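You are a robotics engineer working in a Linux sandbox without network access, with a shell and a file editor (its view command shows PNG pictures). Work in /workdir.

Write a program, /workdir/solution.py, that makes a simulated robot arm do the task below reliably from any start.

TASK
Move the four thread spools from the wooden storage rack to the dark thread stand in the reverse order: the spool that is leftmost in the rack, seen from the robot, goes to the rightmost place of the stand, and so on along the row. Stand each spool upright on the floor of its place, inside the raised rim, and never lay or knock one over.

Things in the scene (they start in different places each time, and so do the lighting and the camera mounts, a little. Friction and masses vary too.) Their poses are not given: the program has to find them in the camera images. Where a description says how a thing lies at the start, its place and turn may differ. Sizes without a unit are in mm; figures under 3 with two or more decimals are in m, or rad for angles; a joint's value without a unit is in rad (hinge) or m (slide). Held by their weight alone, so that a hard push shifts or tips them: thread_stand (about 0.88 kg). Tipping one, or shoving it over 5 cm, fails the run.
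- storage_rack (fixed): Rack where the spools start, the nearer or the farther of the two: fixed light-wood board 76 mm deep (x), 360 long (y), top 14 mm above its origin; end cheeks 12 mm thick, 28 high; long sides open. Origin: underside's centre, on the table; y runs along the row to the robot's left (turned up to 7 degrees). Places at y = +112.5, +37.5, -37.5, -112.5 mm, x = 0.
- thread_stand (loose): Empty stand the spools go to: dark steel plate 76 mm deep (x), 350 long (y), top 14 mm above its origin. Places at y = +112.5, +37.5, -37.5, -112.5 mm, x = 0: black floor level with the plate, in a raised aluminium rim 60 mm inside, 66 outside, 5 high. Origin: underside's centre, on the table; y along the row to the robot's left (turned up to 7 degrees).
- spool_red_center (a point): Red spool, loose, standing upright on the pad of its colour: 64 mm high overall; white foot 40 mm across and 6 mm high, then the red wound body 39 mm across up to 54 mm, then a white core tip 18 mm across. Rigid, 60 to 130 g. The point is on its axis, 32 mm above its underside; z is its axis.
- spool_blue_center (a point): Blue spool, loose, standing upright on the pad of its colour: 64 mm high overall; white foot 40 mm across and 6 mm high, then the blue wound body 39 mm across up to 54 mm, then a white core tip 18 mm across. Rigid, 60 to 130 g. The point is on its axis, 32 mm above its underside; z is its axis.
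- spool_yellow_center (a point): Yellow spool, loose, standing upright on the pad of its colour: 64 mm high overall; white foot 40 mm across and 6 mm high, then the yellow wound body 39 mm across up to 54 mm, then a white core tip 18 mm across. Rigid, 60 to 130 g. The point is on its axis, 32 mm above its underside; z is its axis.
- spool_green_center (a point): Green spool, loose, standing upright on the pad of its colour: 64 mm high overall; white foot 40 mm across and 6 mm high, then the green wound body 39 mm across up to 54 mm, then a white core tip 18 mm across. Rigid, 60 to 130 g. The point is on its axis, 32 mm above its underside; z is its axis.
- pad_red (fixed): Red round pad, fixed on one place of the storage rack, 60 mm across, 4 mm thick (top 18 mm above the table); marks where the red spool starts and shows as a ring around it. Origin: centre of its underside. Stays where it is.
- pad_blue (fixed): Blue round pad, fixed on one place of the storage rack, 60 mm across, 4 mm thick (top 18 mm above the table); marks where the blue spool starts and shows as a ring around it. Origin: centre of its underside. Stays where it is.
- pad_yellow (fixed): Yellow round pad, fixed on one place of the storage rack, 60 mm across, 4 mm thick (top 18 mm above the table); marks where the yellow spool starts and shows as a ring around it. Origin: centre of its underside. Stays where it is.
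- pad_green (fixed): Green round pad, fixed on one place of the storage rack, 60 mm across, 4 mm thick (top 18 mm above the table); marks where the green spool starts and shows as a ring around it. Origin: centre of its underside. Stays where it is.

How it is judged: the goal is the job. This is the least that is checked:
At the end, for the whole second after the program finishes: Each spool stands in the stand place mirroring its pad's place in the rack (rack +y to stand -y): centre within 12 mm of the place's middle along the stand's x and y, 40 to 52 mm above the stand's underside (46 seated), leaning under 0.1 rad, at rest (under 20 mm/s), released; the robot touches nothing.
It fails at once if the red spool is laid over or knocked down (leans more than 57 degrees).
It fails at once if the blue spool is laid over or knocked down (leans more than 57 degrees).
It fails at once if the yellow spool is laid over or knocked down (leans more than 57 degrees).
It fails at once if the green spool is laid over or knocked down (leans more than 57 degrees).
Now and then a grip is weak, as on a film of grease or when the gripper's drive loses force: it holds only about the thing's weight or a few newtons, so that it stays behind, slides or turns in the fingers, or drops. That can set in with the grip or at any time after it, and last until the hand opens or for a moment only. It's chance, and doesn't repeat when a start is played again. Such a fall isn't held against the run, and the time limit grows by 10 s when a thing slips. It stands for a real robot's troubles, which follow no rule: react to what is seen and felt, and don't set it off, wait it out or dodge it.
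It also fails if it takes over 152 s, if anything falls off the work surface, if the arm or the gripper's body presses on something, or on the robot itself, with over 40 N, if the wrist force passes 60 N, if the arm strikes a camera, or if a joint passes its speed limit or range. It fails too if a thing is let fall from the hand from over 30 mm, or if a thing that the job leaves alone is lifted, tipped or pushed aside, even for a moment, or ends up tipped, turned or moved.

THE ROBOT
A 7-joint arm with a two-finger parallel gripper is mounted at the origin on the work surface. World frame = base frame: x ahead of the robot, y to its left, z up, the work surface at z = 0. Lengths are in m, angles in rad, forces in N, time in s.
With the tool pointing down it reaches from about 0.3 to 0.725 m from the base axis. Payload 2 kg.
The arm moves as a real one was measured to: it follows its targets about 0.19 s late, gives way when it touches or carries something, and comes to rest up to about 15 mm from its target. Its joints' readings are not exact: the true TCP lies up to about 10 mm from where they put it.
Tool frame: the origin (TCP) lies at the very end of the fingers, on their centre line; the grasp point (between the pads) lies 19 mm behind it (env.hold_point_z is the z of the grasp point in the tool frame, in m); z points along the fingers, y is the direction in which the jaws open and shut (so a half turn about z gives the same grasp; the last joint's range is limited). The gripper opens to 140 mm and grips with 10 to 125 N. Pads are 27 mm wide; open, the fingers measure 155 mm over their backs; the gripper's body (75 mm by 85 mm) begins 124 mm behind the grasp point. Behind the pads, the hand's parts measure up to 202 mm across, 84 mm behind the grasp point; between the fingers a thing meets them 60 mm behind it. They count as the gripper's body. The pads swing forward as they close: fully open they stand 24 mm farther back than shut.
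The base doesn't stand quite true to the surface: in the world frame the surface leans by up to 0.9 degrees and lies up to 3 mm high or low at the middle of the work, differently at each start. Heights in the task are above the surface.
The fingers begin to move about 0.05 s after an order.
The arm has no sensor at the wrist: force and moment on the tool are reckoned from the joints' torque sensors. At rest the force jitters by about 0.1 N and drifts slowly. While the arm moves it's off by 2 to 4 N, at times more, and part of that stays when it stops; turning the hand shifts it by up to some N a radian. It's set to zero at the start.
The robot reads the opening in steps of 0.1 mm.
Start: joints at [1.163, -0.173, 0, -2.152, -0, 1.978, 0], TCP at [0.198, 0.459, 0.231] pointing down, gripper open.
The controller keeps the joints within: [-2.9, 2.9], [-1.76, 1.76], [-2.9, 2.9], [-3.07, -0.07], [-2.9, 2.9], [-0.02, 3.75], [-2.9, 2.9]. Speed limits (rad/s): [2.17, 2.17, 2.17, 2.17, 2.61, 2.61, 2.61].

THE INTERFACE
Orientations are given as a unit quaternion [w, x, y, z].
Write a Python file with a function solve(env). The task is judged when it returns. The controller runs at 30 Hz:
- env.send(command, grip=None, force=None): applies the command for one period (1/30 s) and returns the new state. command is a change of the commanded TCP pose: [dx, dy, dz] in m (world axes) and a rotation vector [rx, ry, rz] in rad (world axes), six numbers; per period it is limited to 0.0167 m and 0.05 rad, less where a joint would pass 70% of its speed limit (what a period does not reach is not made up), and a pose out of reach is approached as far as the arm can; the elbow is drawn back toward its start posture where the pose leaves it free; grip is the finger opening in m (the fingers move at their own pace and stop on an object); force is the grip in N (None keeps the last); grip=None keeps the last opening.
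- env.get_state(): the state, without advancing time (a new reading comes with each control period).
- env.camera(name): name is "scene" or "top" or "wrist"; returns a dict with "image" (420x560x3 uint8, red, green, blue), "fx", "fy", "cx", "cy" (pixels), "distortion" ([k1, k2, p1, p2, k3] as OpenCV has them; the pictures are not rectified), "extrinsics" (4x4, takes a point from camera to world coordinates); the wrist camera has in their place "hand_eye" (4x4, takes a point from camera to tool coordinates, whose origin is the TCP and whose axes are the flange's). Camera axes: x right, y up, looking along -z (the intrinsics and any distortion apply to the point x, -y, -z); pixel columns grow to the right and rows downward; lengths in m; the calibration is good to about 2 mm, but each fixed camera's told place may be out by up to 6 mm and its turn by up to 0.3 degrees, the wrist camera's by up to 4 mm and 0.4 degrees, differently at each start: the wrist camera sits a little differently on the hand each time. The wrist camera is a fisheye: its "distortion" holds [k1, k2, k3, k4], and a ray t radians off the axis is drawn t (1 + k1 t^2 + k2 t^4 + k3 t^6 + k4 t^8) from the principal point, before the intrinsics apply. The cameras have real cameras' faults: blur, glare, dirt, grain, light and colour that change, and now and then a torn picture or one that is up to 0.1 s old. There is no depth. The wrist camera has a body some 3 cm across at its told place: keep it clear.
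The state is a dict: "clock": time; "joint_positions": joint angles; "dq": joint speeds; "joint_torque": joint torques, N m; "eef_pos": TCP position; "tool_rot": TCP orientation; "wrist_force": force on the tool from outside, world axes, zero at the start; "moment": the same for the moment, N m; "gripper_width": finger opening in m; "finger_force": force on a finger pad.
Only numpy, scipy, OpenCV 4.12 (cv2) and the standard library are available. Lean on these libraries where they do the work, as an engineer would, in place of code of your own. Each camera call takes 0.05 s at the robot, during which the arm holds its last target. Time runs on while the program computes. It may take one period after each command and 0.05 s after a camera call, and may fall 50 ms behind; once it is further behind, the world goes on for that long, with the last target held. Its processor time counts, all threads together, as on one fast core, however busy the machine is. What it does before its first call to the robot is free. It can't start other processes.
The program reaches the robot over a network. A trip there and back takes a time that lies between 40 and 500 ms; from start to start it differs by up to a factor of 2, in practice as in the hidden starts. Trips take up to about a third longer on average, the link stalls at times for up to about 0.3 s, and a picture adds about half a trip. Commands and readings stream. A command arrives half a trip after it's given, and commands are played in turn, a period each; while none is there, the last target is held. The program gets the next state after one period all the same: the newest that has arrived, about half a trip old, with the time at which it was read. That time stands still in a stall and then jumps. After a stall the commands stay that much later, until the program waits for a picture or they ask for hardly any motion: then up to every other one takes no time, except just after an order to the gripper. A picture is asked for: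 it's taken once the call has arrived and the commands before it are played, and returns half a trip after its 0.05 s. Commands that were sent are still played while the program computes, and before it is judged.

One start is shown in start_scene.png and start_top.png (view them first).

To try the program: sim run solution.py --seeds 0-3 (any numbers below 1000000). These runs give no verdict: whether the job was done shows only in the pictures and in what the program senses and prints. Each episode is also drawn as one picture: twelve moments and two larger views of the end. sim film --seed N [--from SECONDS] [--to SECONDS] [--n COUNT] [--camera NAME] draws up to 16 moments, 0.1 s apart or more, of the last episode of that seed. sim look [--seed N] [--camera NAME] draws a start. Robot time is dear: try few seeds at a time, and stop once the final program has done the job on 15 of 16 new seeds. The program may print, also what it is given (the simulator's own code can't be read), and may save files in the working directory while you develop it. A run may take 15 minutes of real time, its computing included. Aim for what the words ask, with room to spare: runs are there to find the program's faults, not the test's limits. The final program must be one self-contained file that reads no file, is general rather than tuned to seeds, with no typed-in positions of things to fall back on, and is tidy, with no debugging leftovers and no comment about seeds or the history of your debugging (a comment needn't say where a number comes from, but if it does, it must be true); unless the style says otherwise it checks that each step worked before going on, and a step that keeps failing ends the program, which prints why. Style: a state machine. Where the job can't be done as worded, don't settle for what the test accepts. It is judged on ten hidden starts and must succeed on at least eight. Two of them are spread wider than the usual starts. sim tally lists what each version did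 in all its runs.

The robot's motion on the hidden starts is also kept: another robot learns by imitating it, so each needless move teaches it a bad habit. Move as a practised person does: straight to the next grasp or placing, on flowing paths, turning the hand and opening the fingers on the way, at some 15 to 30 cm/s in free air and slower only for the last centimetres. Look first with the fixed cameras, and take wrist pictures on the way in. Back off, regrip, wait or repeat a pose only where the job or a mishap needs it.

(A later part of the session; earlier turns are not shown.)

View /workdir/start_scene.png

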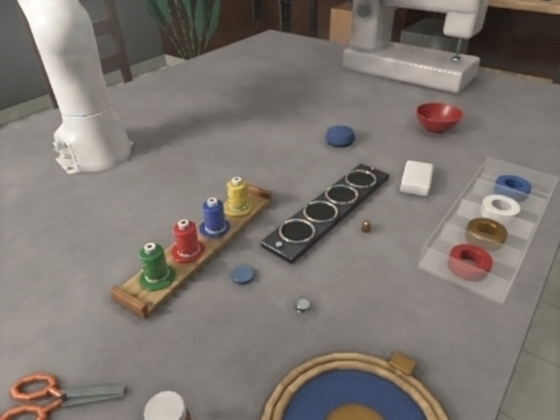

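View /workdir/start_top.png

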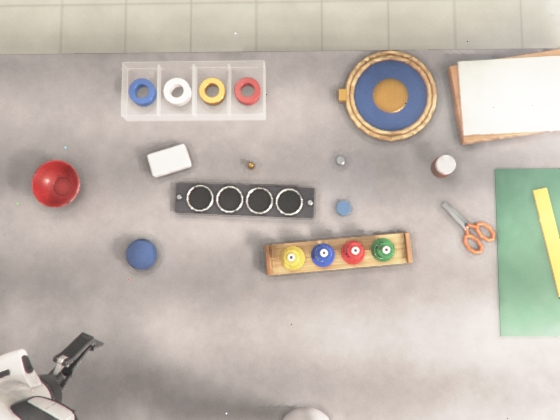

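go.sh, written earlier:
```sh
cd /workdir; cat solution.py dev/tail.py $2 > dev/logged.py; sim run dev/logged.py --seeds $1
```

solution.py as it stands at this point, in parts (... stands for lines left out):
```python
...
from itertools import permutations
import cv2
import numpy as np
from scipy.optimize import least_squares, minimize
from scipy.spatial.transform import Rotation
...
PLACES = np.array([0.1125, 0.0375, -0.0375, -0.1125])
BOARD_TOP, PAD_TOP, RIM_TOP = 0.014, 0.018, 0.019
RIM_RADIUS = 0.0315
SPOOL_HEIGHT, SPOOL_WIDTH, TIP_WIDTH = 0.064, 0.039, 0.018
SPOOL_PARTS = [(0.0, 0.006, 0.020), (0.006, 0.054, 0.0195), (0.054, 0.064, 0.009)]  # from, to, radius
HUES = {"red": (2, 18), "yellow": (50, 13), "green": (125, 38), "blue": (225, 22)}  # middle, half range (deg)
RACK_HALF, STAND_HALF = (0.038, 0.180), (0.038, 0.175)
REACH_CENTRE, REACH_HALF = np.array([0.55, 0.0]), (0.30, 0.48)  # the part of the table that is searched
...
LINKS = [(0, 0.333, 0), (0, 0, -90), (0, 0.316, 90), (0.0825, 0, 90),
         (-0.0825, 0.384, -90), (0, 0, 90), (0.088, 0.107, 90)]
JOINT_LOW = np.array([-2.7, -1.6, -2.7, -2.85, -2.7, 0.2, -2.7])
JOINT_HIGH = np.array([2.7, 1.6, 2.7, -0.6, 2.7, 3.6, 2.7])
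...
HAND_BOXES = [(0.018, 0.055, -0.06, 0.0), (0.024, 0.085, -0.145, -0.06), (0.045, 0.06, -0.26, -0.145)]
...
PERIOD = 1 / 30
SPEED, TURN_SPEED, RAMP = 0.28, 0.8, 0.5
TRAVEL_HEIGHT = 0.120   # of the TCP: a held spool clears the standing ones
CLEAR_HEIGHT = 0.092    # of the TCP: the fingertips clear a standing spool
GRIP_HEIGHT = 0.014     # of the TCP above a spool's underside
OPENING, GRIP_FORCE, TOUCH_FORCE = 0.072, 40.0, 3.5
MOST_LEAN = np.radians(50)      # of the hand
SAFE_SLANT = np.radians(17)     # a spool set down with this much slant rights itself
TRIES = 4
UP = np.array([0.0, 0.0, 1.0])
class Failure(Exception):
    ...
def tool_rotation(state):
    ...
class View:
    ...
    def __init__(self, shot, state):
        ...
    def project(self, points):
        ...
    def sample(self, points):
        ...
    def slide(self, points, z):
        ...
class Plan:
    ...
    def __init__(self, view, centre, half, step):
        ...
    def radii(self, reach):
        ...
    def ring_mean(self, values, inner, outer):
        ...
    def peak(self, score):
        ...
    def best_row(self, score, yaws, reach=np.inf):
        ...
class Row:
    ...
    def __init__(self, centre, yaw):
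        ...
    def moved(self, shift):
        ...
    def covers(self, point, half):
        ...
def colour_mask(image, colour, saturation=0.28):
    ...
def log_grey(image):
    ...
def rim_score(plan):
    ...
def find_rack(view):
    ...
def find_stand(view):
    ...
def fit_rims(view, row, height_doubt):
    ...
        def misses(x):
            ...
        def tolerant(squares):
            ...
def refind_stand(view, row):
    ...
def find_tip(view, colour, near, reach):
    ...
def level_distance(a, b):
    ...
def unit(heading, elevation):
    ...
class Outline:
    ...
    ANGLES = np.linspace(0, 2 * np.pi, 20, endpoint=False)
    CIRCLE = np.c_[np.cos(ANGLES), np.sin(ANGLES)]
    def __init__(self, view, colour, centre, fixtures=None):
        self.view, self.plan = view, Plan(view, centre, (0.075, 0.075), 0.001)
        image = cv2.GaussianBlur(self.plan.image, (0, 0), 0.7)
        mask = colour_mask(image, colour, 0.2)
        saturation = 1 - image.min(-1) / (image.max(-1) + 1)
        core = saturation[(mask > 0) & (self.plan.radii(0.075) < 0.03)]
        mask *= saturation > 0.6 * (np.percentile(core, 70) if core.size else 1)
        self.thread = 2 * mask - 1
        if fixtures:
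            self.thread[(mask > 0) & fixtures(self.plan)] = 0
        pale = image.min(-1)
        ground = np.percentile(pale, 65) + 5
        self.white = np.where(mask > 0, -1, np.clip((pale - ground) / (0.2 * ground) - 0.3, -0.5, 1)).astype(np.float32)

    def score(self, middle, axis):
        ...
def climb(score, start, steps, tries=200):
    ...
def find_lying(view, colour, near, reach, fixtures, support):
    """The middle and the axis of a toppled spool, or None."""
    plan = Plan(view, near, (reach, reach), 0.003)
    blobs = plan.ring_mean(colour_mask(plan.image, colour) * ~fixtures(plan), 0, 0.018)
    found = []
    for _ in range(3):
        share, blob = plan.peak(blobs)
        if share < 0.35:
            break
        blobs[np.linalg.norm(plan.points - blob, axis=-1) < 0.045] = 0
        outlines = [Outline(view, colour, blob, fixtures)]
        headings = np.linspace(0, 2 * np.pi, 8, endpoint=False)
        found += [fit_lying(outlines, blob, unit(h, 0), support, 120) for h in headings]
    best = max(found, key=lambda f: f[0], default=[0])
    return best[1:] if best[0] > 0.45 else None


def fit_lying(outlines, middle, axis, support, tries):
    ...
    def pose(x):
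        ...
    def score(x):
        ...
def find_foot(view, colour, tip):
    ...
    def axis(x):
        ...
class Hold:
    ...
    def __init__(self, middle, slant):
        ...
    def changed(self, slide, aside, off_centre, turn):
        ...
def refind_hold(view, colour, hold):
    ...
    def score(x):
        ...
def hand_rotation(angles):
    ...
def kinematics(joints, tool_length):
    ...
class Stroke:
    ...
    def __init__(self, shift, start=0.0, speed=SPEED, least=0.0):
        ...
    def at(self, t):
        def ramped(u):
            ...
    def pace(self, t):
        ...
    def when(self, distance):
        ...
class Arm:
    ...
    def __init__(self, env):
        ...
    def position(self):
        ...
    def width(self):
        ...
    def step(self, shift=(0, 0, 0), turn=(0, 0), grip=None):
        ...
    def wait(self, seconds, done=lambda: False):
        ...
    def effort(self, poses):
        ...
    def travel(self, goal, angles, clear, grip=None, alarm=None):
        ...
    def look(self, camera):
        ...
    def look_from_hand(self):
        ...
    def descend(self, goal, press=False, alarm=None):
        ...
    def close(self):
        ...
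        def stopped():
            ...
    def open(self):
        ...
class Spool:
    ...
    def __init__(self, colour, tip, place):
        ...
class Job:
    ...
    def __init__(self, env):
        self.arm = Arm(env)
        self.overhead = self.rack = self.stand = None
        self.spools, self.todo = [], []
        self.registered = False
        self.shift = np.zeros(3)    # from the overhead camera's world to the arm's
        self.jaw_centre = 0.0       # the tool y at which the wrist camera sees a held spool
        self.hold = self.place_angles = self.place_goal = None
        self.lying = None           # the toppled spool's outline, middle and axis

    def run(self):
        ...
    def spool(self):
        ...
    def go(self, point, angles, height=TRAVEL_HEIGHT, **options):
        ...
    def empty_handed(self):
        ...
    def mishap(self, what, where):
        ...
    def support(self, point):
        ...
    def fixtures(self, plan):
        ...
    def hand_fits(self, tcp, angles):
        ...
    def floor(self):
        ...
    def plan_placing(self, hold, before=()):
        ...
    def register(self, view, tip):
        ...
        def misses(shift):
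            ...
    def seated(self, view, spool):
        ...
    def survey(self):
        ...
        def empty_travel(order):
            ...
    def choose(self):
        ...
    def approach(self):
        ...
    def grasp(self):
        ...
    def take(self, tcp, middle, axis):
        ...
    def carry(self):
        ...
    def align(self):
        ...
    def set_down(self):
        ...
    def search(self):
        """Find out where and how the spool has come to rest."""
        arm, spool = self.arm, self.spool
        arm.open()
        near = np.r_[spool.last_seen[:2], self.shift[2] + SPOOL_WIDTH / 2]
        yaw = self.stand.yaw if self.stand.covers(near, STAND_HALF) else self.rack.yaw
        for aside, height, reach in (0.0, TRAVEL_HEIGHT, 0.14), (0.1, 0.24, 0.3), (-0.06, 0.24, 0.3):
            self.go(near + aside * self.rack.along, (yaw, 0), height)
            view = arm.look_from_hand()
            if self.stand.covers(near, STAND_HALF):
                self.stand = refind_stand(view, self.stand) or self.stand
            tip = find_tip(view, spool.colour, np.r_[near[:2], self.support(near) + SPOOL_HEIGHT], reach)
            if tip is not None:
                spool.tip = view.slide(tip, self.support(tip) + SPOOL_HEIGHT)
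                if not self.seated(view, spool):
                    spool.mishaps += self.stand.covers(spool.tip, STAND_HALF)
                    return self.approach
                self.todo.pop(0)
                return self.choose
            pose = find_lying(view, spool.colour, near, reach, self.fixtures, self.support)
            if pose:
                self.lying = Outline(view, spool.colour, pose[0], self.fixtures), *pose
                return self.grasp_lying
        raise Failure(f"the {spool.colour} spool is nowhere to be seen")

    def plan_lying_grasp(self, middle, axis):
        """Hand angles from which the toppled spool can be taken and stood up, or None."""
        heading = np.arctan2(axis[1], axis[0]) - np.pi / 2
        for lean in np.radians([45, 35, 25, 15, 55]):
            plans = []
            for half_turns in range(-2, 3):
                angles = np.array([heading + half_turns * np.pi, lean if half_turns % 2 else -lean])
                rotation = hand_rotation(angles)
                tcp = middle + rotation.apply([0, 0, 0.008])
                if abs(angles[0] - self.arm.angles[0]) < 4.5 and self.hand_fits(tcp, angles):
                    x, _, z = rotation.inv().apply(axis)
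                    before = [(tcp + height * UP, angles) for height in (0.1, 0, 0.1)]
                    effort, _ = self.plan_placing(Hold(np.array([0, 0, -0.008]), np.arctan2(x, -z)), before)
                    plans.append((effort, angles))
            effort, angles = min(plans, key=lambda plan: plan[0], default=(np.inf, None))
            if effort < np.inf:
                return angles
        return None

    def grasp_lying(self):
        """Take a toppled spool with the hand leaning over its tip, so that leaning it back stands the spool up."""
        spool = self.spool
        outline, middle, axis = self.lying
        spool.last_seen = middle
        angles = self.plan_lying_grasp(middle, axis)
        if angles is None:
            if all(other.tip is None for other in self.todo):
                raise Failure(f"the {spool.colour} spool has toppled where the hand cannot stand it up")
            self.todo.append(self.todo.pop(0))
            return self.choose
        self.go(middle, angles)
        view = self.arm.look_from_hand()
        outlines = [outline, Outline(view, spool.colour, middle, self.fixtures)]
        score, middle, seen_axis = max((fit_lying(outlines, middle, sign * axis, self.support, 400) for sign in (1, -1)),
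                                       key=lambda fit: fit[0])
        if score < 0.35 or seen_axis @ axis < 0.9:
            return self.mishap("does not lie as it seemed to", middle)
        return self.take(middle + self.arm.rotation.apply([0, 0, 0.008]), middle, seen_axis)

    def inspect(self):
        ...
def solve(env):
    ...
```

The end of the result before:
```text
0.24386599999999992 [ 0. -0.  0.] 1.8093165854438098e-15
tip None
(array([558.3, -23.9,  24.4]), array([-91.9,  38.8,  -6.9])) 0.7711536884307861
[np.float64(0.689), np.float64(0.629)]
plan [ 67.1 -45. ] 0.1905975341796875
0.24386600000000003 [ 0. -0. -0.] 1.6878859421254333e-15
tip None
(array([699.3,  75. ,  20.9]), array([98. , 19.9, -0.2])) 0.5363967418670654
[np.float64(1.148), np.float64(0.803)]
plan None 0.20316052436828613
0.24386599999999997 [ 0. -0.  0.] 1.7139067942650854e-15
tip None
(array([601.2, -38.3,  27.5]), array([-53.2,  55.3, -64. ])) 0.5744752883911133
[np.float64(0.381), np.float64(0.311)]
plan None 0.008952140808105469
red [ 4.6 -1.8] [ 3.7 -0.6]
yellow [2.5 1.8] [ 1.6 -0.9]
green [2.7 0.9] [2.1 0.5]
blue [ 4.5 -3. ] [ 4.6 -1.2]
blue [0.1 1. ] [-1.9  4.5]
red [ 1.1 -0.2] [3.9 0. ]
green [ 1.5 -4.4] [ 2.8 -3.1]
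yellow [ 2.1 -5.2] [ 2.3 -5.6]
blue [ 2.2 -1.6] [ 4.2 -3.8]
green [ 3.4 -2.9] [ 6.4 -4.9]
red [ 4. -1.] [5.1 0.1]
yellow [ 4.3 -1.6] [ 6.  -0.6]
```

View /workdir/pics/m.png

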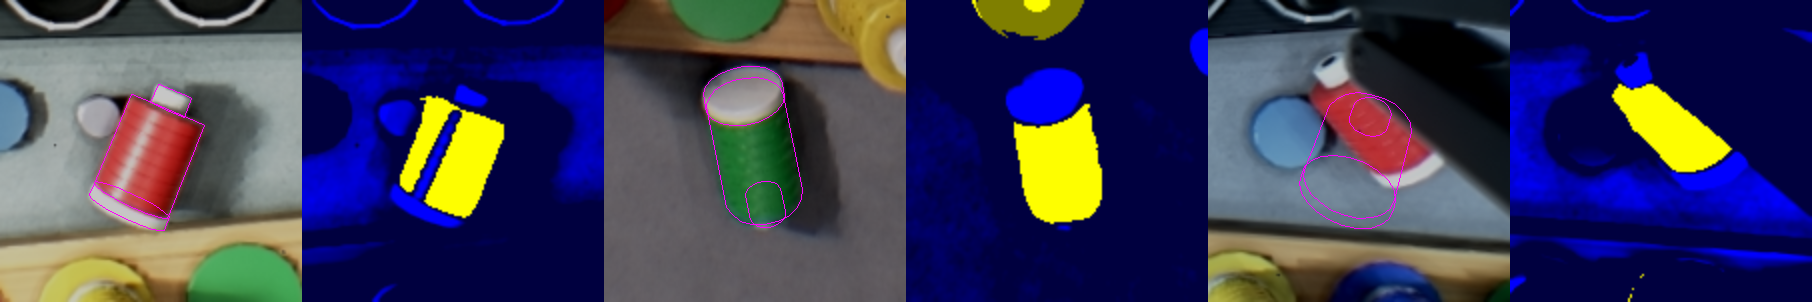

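```bash
cd /workdir; python3 - <<'E'
s=open('solution.py').read()
s=s.replace('''        self.thread = 2 * mask - 1
''','''        mask = cv2.morphologyEx(mask, cv2.MORPH_CLOSE, (self.plan.radii(0.003) < 0.0035).astype(np.uint8))
        self.thread = 2 * mask - 1
''')
s=s.replace("if best[0] > 0.45 else None","if best[0] > 0.3 else None")
s=s.replace("[45, 35, 25, 15, 55]","[45, 35, 25, 55]")
s=s.replace('''            if pose:
                self.lying''','''            if pose and tool_rotation(view.state).inv().apply(pose[0] - arm.position)[0] > -0.03:
                # The fingers may hide part of it: look again with the camera right above it.
                self.go(pose[0] + 0.075 * self.rack.along, (yaw, 0))
                view = arm.look_from_hand()
                pose = find_lying(view, spool.colour, np.r_[pose[0][:2], near[2]], 0.06, self.fixtures, self.support)
            if pose:
                self.lying''')
open('solution.py','w').write(s)
E
cat >> dev/tail.py <<'E'
def _trace(name):
    f=getattr(Job,name)
    def g(s,*a):
        r=f(s,*a); A=s.arm; x=''
        if name=='take' and s.hold: x='err %s w %.1f hold %s %.0f'%((A.position-a[0])*1e3,A.width*1e3,s.hold.middle*1e3,np.degrees(s.hold.slant))
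        if name=='align': x='hold %s %.0f stand %s'%(s.hold.middle*1e3,np.degrees(s.hold.slant),s.stand.centre*1e3)
        if name=='set_down': x='err %s'%((A.position-s.place_goal)*1e3)
        if name=='search' and s.lying: x='%s %s'%(s.lying[1]*1e3,s.lying[2])
        if name=='register': x='%s trip %.2f'%(s.shift*1e3,A.trip)
        if name=='seated':
            v,sp=a; fl=s.stand.places[sp.place]-.005*UP; t=find_tip(v,sp.colour,fl+.064*UP,.02); x='%s %s'%(r,None if t is None else ((t-fl)[:2]*1e3,(find_foot(v,sp.colour,t)-fl)[:2]*1e3)); x=x.replace('array','')
        if name=='plan_lying_grasp': x=str(None if r is None else np.degrees(r))
        print('%5.1f #%d %s %s -> %s'%(A.state['clock'],len(A.env.shots)-1,name,x,getattr(r,'__name__','')))
        return r
    g.__name__=name; setattr(Job,name,g)
for _n in 'take align set_down search register seated plan_lying_grasp'.split(): _trace(_n)
E
bash dev/go.sh 10-17
```

```text
seed 10: ran (43.31 s, 0.24 s of it while the program computed)
  peaks (forces smoothed over 0.04 s; joint_speed as a share of its limit): {'wrist_N': 7.78, 'joint_speed': 0.43}
  printed:
    /workdir/dev/data/run_21790464902.pkl
      3.2 #1 register [ 7.53 -1.78  4.06] trip 0.25 -> 
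      5.8 #1 take err [2.14 0.11 0.83] w 37.5 hold [ -0.64   0.   -17.15] -1 -> carry
      8.8 #2 align hold [ -0.18   2.73 -17.14] -1 stand [612.18  20.39  24.12] -> set_down
     11.0 #2 set_down err [ 0.77  1.4  -2.22] -> choose
     15.9 #3 take err [-2.86 -0.51  1.71] w 37.5 hold [  0.9    2.73 -16.32] 0 -> carry
     18.7 #4 align hold [  1.79   2.71 -16.3 ] 0 stand [611.88  20.65  25.71] -> set_down
     20.9 #4 set_down err [ 1.07 -0.26 -1.92] -> choose
     25.6 #5 take err [-2.49 -0.99  1.46] w 37.5 hold [  1.01   2.71 -16.57] -1 -> carry
     28.3 #6 align hold [  2.08   2.78 -16.59] -1 stand [612.05  20.92  24.75] -> set_down
     30.5 #6 set_down err [ 0.93 -0.48 -2.53] -> choose
     35.2 #7 take err [-2.77 -0.28  1.4 ] w 37.5 hold [  0.55   2.78 -16.63] 0 -> carry
     37.7 #8 align hold [  1.51   2.75 -16.62] 0 stand [611.93  20.91  24.79] -> set_down
     39.9 #8 set_down err [ 0.57  0.67 -1.66] -> choose
     41.8 #9 seated True (([2.42, 1.56]), ([4.32, 1.36])) -> 
     41.8 #9 seated True (([ 2.6 , -0.45]), ([5.4 , 0.04])) -> 
     41.8 #9 seated True (([ 2.17, -0.12]), ([3.48, 0.31])) -> 
     41.8 #9 seated True (([ 3.15, -2.24]), ([ 4.1 , -4.02])) -> 
    All four spools stand in their places.
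seed 11: ran (46.53 s, 0.21 s of it while the program computed)
  peaks (forces smoothed over 0.04 s; joint_speed as a share of its limit): {'wrist_N': 9.66, 'joint_speed': 0.38}
  printed:
    /workdir/dev/data/run_21790741284.pkl
      3.3 #1 register [10.56  3.2   1.75] trip 0.28 -> 
      6.0 #1 take err [1.86 2.42 1.48] w 37.4 hold [ -2.47   0.   -16.48] -1 -> carry
      9.8 #2 align hold [ -2.83  -1.38 -16.48] -1 stand [ 648.08 -133.63   22.19] -> set_down
     12.1 #2 set_down err [1.01 1.3  2.44] -> choose
     17.5 #3 take err [0.49 0.1  3.13] w 37.4 hold [  0.14  -1.38 -14.86] 1 -> carry
     19.9 #4 align hold [  1.63  -1.3  -14.85] 1 stand [ 647.45 -133.46   25.6 ] -> set_down
     22.2 #4 set_down err [ 0.25  0.55 -3.38] -> choose
     27.1 #5 take err [0.52 0.23 3.07] w 37.4 hold [ -0.03  -1.3  -14.93] 1 -> carry
     29.8 #6 align hold [  1.44  -1.37 -14.95] 1 stand [ 647.62 -133.12   24.17] -> set_down
     32.1 #6 set_down err [ 0.59 -0.11 -1.16] -> choose
     37.5 #7 take err [ 0.56 -0.46  3.37] w 37.4 hold [  0.64  -1.37 -14.62] 1 -> carry
     40.7 #8 align hold [  2.11  -1.31 -14.64] 1 stand [ 647.9  -133.66   23.13] -> set_down
     42.8 #8 set_down err [0.58 1.11 0.55] -> choose
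     44.9 #9 seated True (([2.63, 2.54]), ([6.19, 1.03])) -> 
     44.9 #9 seated True (([2.32, 2.58]), ([ 2.07, -1.72])) -> 
     44.9 #9 seated True (([1.69, 0.8 ]), ([0.13, 1.9 ])) -> 
     44.9 #9 seated True (([ 1.39, -0.87]), ([ 2.5 , -0.61])) -> 
    All four spools stand in their places.
seed 12: ran (47.18 s, 0.21 s of it while the program computed)
  peaks (forces smoothed over 0.04 s; joint_speed as a share of its limit): {'wrist_N': 9.56, 'joint_speed': 0.4}
  printed:
    /workdir/dev/data/run_21790432620.pkl
      4.2 #1 register [ 6.55 -9.59  9.65] trip 0.26 -> 
      6.4 #1 take err [1.15 2.58 2.71] w 37.4 hold [ -2.62   0.   -15.29] 0 -> carry
      9.2 #2 align hold [ -2.19   0.37 -15.3 ] 0 stand [408.52 122.13  24.65] -> set_down
     11.4 #2 set_down err [ 2.42  1.75 -1.69] -> choose
     16.6 #3 take err [-0.13  0.65  2.79] w 37.4 hold [ -0.73   0.37 -15.21] -0 -> carry
     19.8 #4 align hold [ -0.41   0.12 -15.21] -0 stand [407.68 123.78  25.22] -> set_down
     22.0 #4 set_down err [ 1.94  1.67 -3.25] -> choose
     27.1 #5 take err [-0.05 -0.01  2.61] w 37.4 hold [ -0.2    0.12 -15.39] -1 -> carry
     29.8 #6 align hold [  0.27   0.37 -15.39] -1 stand [408.69 121.74  23.98] -> set_down
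     31.9 #6 set_down err [ 2.16  0.06 -0.08] -> choose
     37.3 #7 take err [0.02 1.29 2.98] w 37.4 hold [ -1.29   0.37 -15.02] -0 -> carry
     41.1 #8 align hold [ -0.85   0.14 -15.02] -0 stand [407.3  124.45  24.51] -> set_down
     43.4 #8 set_down err [ 1.86  2.54 -3.12] -> choose
     45.6 #9 seated True (([ 4.77, -1.94]), ([ 5.37, -1.22])) -> 
     45.6 #9 seated True (([ 4.51, -0.42]), ([ 5.75, -3.12])) -> 
     45.6 #9 seated True (([ 4.31, -0.17]), ([5.45, 0.53])) -> 
     45.6 #9 seated True (([ 3.84, -0.04]), ([5.06, 1.4 ])) -> 
    All four spools stand in their places.
seed 13: ran (42.82 s, 0.28 s of it while the program computed)
  peaks (forces smoothed over 0.04 s; joint_speed as a share of its limit): {'wrist_N': 9.31, 'joint_speed': 0.49}
  printed:
    /workdir/dev/data/run_21790593439.pkl
      3.6 #1 register [-6.64 -7.05  5.92] trip 0.18 -> 
      5.6 #1 take err [-0.51 -0.01  1.6 ] w 37.4 hold [  0.1   0.  -16.4] 0 -> carry
      8.7 #2 align hold [ -0.27  -2.24 -16.35] 0 stand [478.11  23.39  25.05] -> set_down
     10.8 #2 set_down err [ 0.82 -2.7  -2.65] -> choose
     15.7 #3 take err [ 2.13 -0.63  1.82] w 37.4 hold [  0.36  -2.24 -16.15] -1 -> carry
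     18.5 #4 align hold [  1.56  -2.15 -16.18] -1 stand [477.69  24.98  26.81] -> set_down
     20.6 #4 set_down err [ 0.26  0.59 -2.36] -> choose
     25.3 #5 take err [ 2.48 -0.48  3.36] w 37.4 hold [  0.03  -2.15 -14.62] -1 -> carry
     28.0 #6 align hold [  1.07  -2.11 -14.62] -1 stand [478.12  24.14  26.06] -> set_down
     30.3 #6 set_down err [ 2.28 -0.83 -2.97] -> choose
     34.8 #7 take err [ 2.08 -0.49  2.05] w 37.4 hold [  0.22  -2.11 -15.92] -0 -> carry
     37.2 #8 align hold [  1.56  -2.15 -15.94] -0 stand [478.1   25.03  26.93] -> set_down
     39.3 #8 set_down err [ 1.48  0.52 -3.28] -> choose
     41.2 #9 seated True (([ 1.66, -5.55]), ([ 4.31, -6.67])) -> 
     41.2 #9 seated True (([ 3.16, -3.41]), ([ 3.94, -2.28])) -> 
     41.2 #9 seated True (([ 2.86, -1.68]), ([ 4.35, -1.57])) -> 
     41.2 #9 seated True (([ 1.65, -2.52]), ([ 2.31, -0.9 ])) -> 
    All four spools stand in their places.
seed 14: ran (44.03 s, 0.2 s of it while the program computed)
  peaks (forces smoothed over 0.04 s; joint_speed as a share of its limit): {'wrist_N': 9.16, 'joint_speed': 0.48}
  printed:
    /workdir/dev/data/run_21937308016.pkl
      4.0 #1 register [ 5.97 -6.14  6.12] trip 0.24 -> 
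      6.1 #1 take err [-0.97  0.83  2.52] w 37.4 hold [ -0.74   0.   -15.49] 1 -> carry
      9.1 #2 align hold [ -1.13  -0.82 -15.49] 1 stand [ 461.68 -142.33   22.17] -> set_down
     11.2 #2 set_down err [-1.38 -1.29  1.42] -> choose
     15.9 #3 take err [1.   0.7  1.86] w 37.5 hold [ -0.34  -0.82 -16.14] 1 -> carry
     18.9 #4 align hold [  1.15  -1.12 -16.13] 1 stand [ 461.43 -142.21   25.57] -> set_down
     21.3 #4 set_down err [ 1.66  0.83 -6.18] -> choose
     26.1 #5 take err [1.24 0.7  3.22] w 37.4 hold [ -0.43  -1.12 -14.77] 1 -> carry
     28.8 #6 align hold [  0.62  -0.97 -14.76] 1 stand [ 461.98 -142.08   23.52] -> set_down
     30.9 #6 set_down err [-0.37 -1.35 -1.22] -> choose
     35.7 #7 take err [ 1.   -0.32  1.9 ] w 37.5 hold [  0.69  -0.97 -16.08] 1 -> carry
     38.3 #8 align hold [  2.06  -1.03 -16.07] 1 stand [ 461.82 -142.18   25.62] -> set_down
     40.5 #8 set_down err [ 1.14 -0.47 -4.67] -> choose
     42.5 #9 seated True (([-0.22, -2.64]), ([ 1.87, -1.85])) -> 
     42.5 #9 seated True (([ 1.34, -3.41]), ([ 4.76, -3.78])) -> 
     42.5 #9 seated True (([ 2.95, -3.84]), ([ 4.27, -3.72])) -> 
     42.5 #9 seated True (([ 4.28, -4.52]), ([ 4.71, -2.4 ])) -> 
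    All four spools stand in their places.
seed 15: ran (48.28 s, 0.46 s of it while the program computed)
  peaks (forces smoothed over 0.04 s; joint_speed as a share of its limit): {'wrist_N': 6.96, 'joint_speed': 0.41}
  printed:
    /workdir/dev/data/run_21946448254.pkl
      3.6 #1 register [10.08 -5.35  4.61] trip 0.27 -> 
      5.9 #1 take err [1.33 2.05 1.86] w 37.4 hold [ -2.32   0.   -16.12] -0 -> carry
      9.5 #2 align hold [ -1.59   3.6  -16.11] -0 stand [ 672.09 -153.38   25.96] -> set_down
     11.8 #2 set_down err [-0.09  1.42 -5.76] -> choose
     16.8 #3 take err [-4.59  0.52  3.42] w 37.2 hold [  0.2    3.6  -14.63] 1 -> carry
     19.1 #4 align hold [  0.79   3.66 -14.62] 1 stand [ 671.15 -152.32   26.04] -> set_down
     21.3 #4 set_down err [ 0.19  0.05 -0.98] -> choose
     25.7 #5 take err [-4.56  0.22  3.02] w 37.2 hold [  0.29   3.66 -15.03] 0 -> carry
     28.2 #6 align hold [  1.2    3.68 -15.04] 0 stand [ 671.36 -152.53   25.31] -> set_down
     30.4 #6 set_down err [ 0.19 -0.31 -1.67] -> choose
     35.4 #7 take err [-4.57  0.02  3.65] w 37.2 hold [  0.6    3.68 -14.41] 1 -> carry
     38.4 #8 align hold [  2.92   3.97 -14.45] 1 stand [ 671.57 -152.78   24.88] -> set_down
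     40.9 #8 set_down err [ 0.91  0.65 -6.47] -> choose
     42.8 #9 seated True (([1.8, 0.8]), ([ 1.33, -1.31])) -> 
     42.8 #9 seated False (([1.13, 0.4 ]), ([  3.09, -12.65])) -> 
     42.8 #9 seated True (([ 1.5 , -0.37]), ([3.17, 1.98])) -> 
     42.8 #9 seated True (([1.89, 0.14]), ([3.4 , 2.01])) -> 
     43.7 #10 seated True (([1.79, 0.8 ]), ([ 4.7 , -1.07])) -> 
     43.7 #10 seated False (([1.16, 0.44]), ([  0.3, -13.9])) -> 
     43.7 #10 seated True (([ 1.47, -0.35]), ([3.59, 1.51])) -> 
     43.7 #10 seated True (([1.84, 0.13]), ([2.6 , 2.06])) -> 
    The blue spool is not seated in its place.
     45.4 #11 seated True (([1.13, 0.48]), ([ 2.58, -0.59])) -> 
     45.4 #11 search  -> choose
     46.8 #12 seated True (([1.76, 0.79]), ([3.63, 0.53])) -> 
     46.8 #12 seated True (([1.19, 0.38]), ([-1.13, -2.37])) -> 
     46.8 #12 seated True (([ 1.52, -0.35]), ([3.55, 1.46])) -> 
     46.8 #12 seated True (([1.87, 0.14]), ([3.36, 1.88])) -> 
    All four spools stand in their places.
seed 16: ran (46.91 s, 0.24 s of it while the program computed)
  peaks (forces smoothed over 0.04 s; joint_speed as a share of its limit): {'wrist_N': 8.4, 'joint_speed': 0.39}
  printed:
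    /workdir/dev/data/run_21946460450.pkl
      3.4 #1 register [10.64  5.    8.4 ] trip 0.18 -> 
      5.5 #1 take err [1.83 1.6  1.64] w 37.4 hold [ -1.83   0.   -16.33] -1 -> carry
      8.2 #2 align hold [ -1.41   0.59 -16.33] -1 stand [425.6   40.54  26.46] -> set_down
     10.3 #2 set_down err [ 2.8  -1.31  0.27] -> choose
     14.6 #3 take err [-0.35 -0.38  3.52] w 37.4 hold [  0.25   0.59 -14.48] -1 -> carry
     17.0 #4 align hold [  0.98   0.52 -14.49] -1 stand [425.5   41.18  28.  ] -> set_down
     19.1 #4 set_down err [ 3.48  2.39 -3.11] -> choose
     23.5 #5 take err [-0.36 -0.47  3.16] w 37.4 hold [  0.56   0.52 -14.84] 0 -> carry
    The green spool slipped out of the fingers.
     26.3 #6 seated False None -> 
     26.3 #6 search  -> approach
     28.9 #7 take err [-0.68 -0.39  2.54] w 37.4 hold [  0.53   0.52 -15.46] 0 -> carry
     31.3 #8 align hold [  1.45   0.88 -15.46] 0 stand [425.67  40.95  27.16] -> set_down
     33.5 #8 set_down err [ 3.95 -1.26 -5.04] -> choose
     37.9 #9 take err [-0.7  -0.03  2.42] w 37.4 hold [ -0.1    0.88 -15.59] -1 -> carry
     40.9 #10 align hold [  1.     0.55 -15.6 ] -1 stand [424.85  42.71  27.77] -> set_down
     43.0 #10 set_down err [ 2.46  1.97 -4.21] -> choose
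     45.4 #11 seated True (([ 5.02, -2.86]), ([ 4.73, -0.67])) -> 
     45.4 #11 seated True (([ 4.4 , -2.59]), ([ 5.5 , -2.11])) -> 
     45.4 #11 seated True (([5.17, 0.05]), ([5.25, 1.03])) -> 
     45.4 #11 seated True (([ 3.94, -0.53]), ([4.47, 0.36])) -> 
    All four spools stand in their places.
seed 17: ran (41.78 s, 0.29 s of it while the program computed)
  peaks (forces smoothed over 0.04 s; joint_speed as a share of its limit): {'wrist_N': 7.44, 'joint_speed': 0.4}
  printed:
    /workdir/dev/data/run_21948024983.pkl
      3.3 #1 register [11.01 -9.74  6.44] trip 0.20 -> 
      5.4 #1 take err [ 2.18 -0.3   1.13] w 37.4 hold [ -0.08   0.   -16.86] -1 -> carry
      8.2 #2 align hold [  0.8    0.51 -16.87] -1 stand [627.58  14.15  29.45] -> set_down
     10.6 #2 set_down err [ 1.81  1.77 -4.68] -> choose
     15.1 #3 take err [-0.62 -0.41  2.47] w 37.2 hold [  0.51   0.51 -15.53] 0 -> carry
     18.0 #4 align hold [  0.99   0.67 -15.53] 0 stand [626.09  14.15  30.76] -> set_down
     20.2 #4 set_down err [ 0.88 -0.89 -1.09] -> choose
     24.7 #5 take err [-0.61 -0.12  2.38] w 37.4 hold [ -0.1    0.67 -15.63] -1 -> carry
     27.0 #6 align hold [  1.07   0.53 -15.65] -1 stand [627.04  13.89  29.8 ] -> set_down
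     29.2 #6 set_down err [ 0.83 -0.36 -3.49] -> choose
     33.9 #7 take err [-0.71 -1.    2.15] w 37.4 hold [  0.92   0.53 -15.86] -0 -> carry
     36.3 #8 align hold [  1.83   0.56 -15.85] -0 stand [626.51  14.23  29.85] -> set_down
     38.4 #8 set_down err [ 0.24 -0.02 -1.73] -> choose
     40.1 #9 seated True (([2.65, 1.43]), ([ 3.  , -1.67])) -> 
     40.1 #9 seated True (([ 1.5 , -1.83]), ([0.12, 0.69])) -> 
     40.1 #9 seated True (([ 1.04, -1.58]), ([ 2.62, -4.72])) -> 
     40.1 #9 seated True (([ 2.09, -2.99]), ([ 3.42, -0.22])) -> 
    All four spools stand in their places.
seed 10 drawn, picture: /workdir/pics/film_25_10.png
seed 11 drawn, picture: /workdir/pics/film_25_11.png
seed 12 drawn, picture: /workdir/pics/film_25_12.png
seed 13 drawn, picture: /workdir/pics/film_25_13.png
seed 14 drawn, picture: /workdir/pics/film_25_14.png
seed 15 drawn, picture: /workdir/pics/film_25_15.png
seed 16 drawn, picture: /workdir/pics/film_25_16.png
seed 17 drawn, picture: /workdir/pics/film_25_17.png
8 run
```

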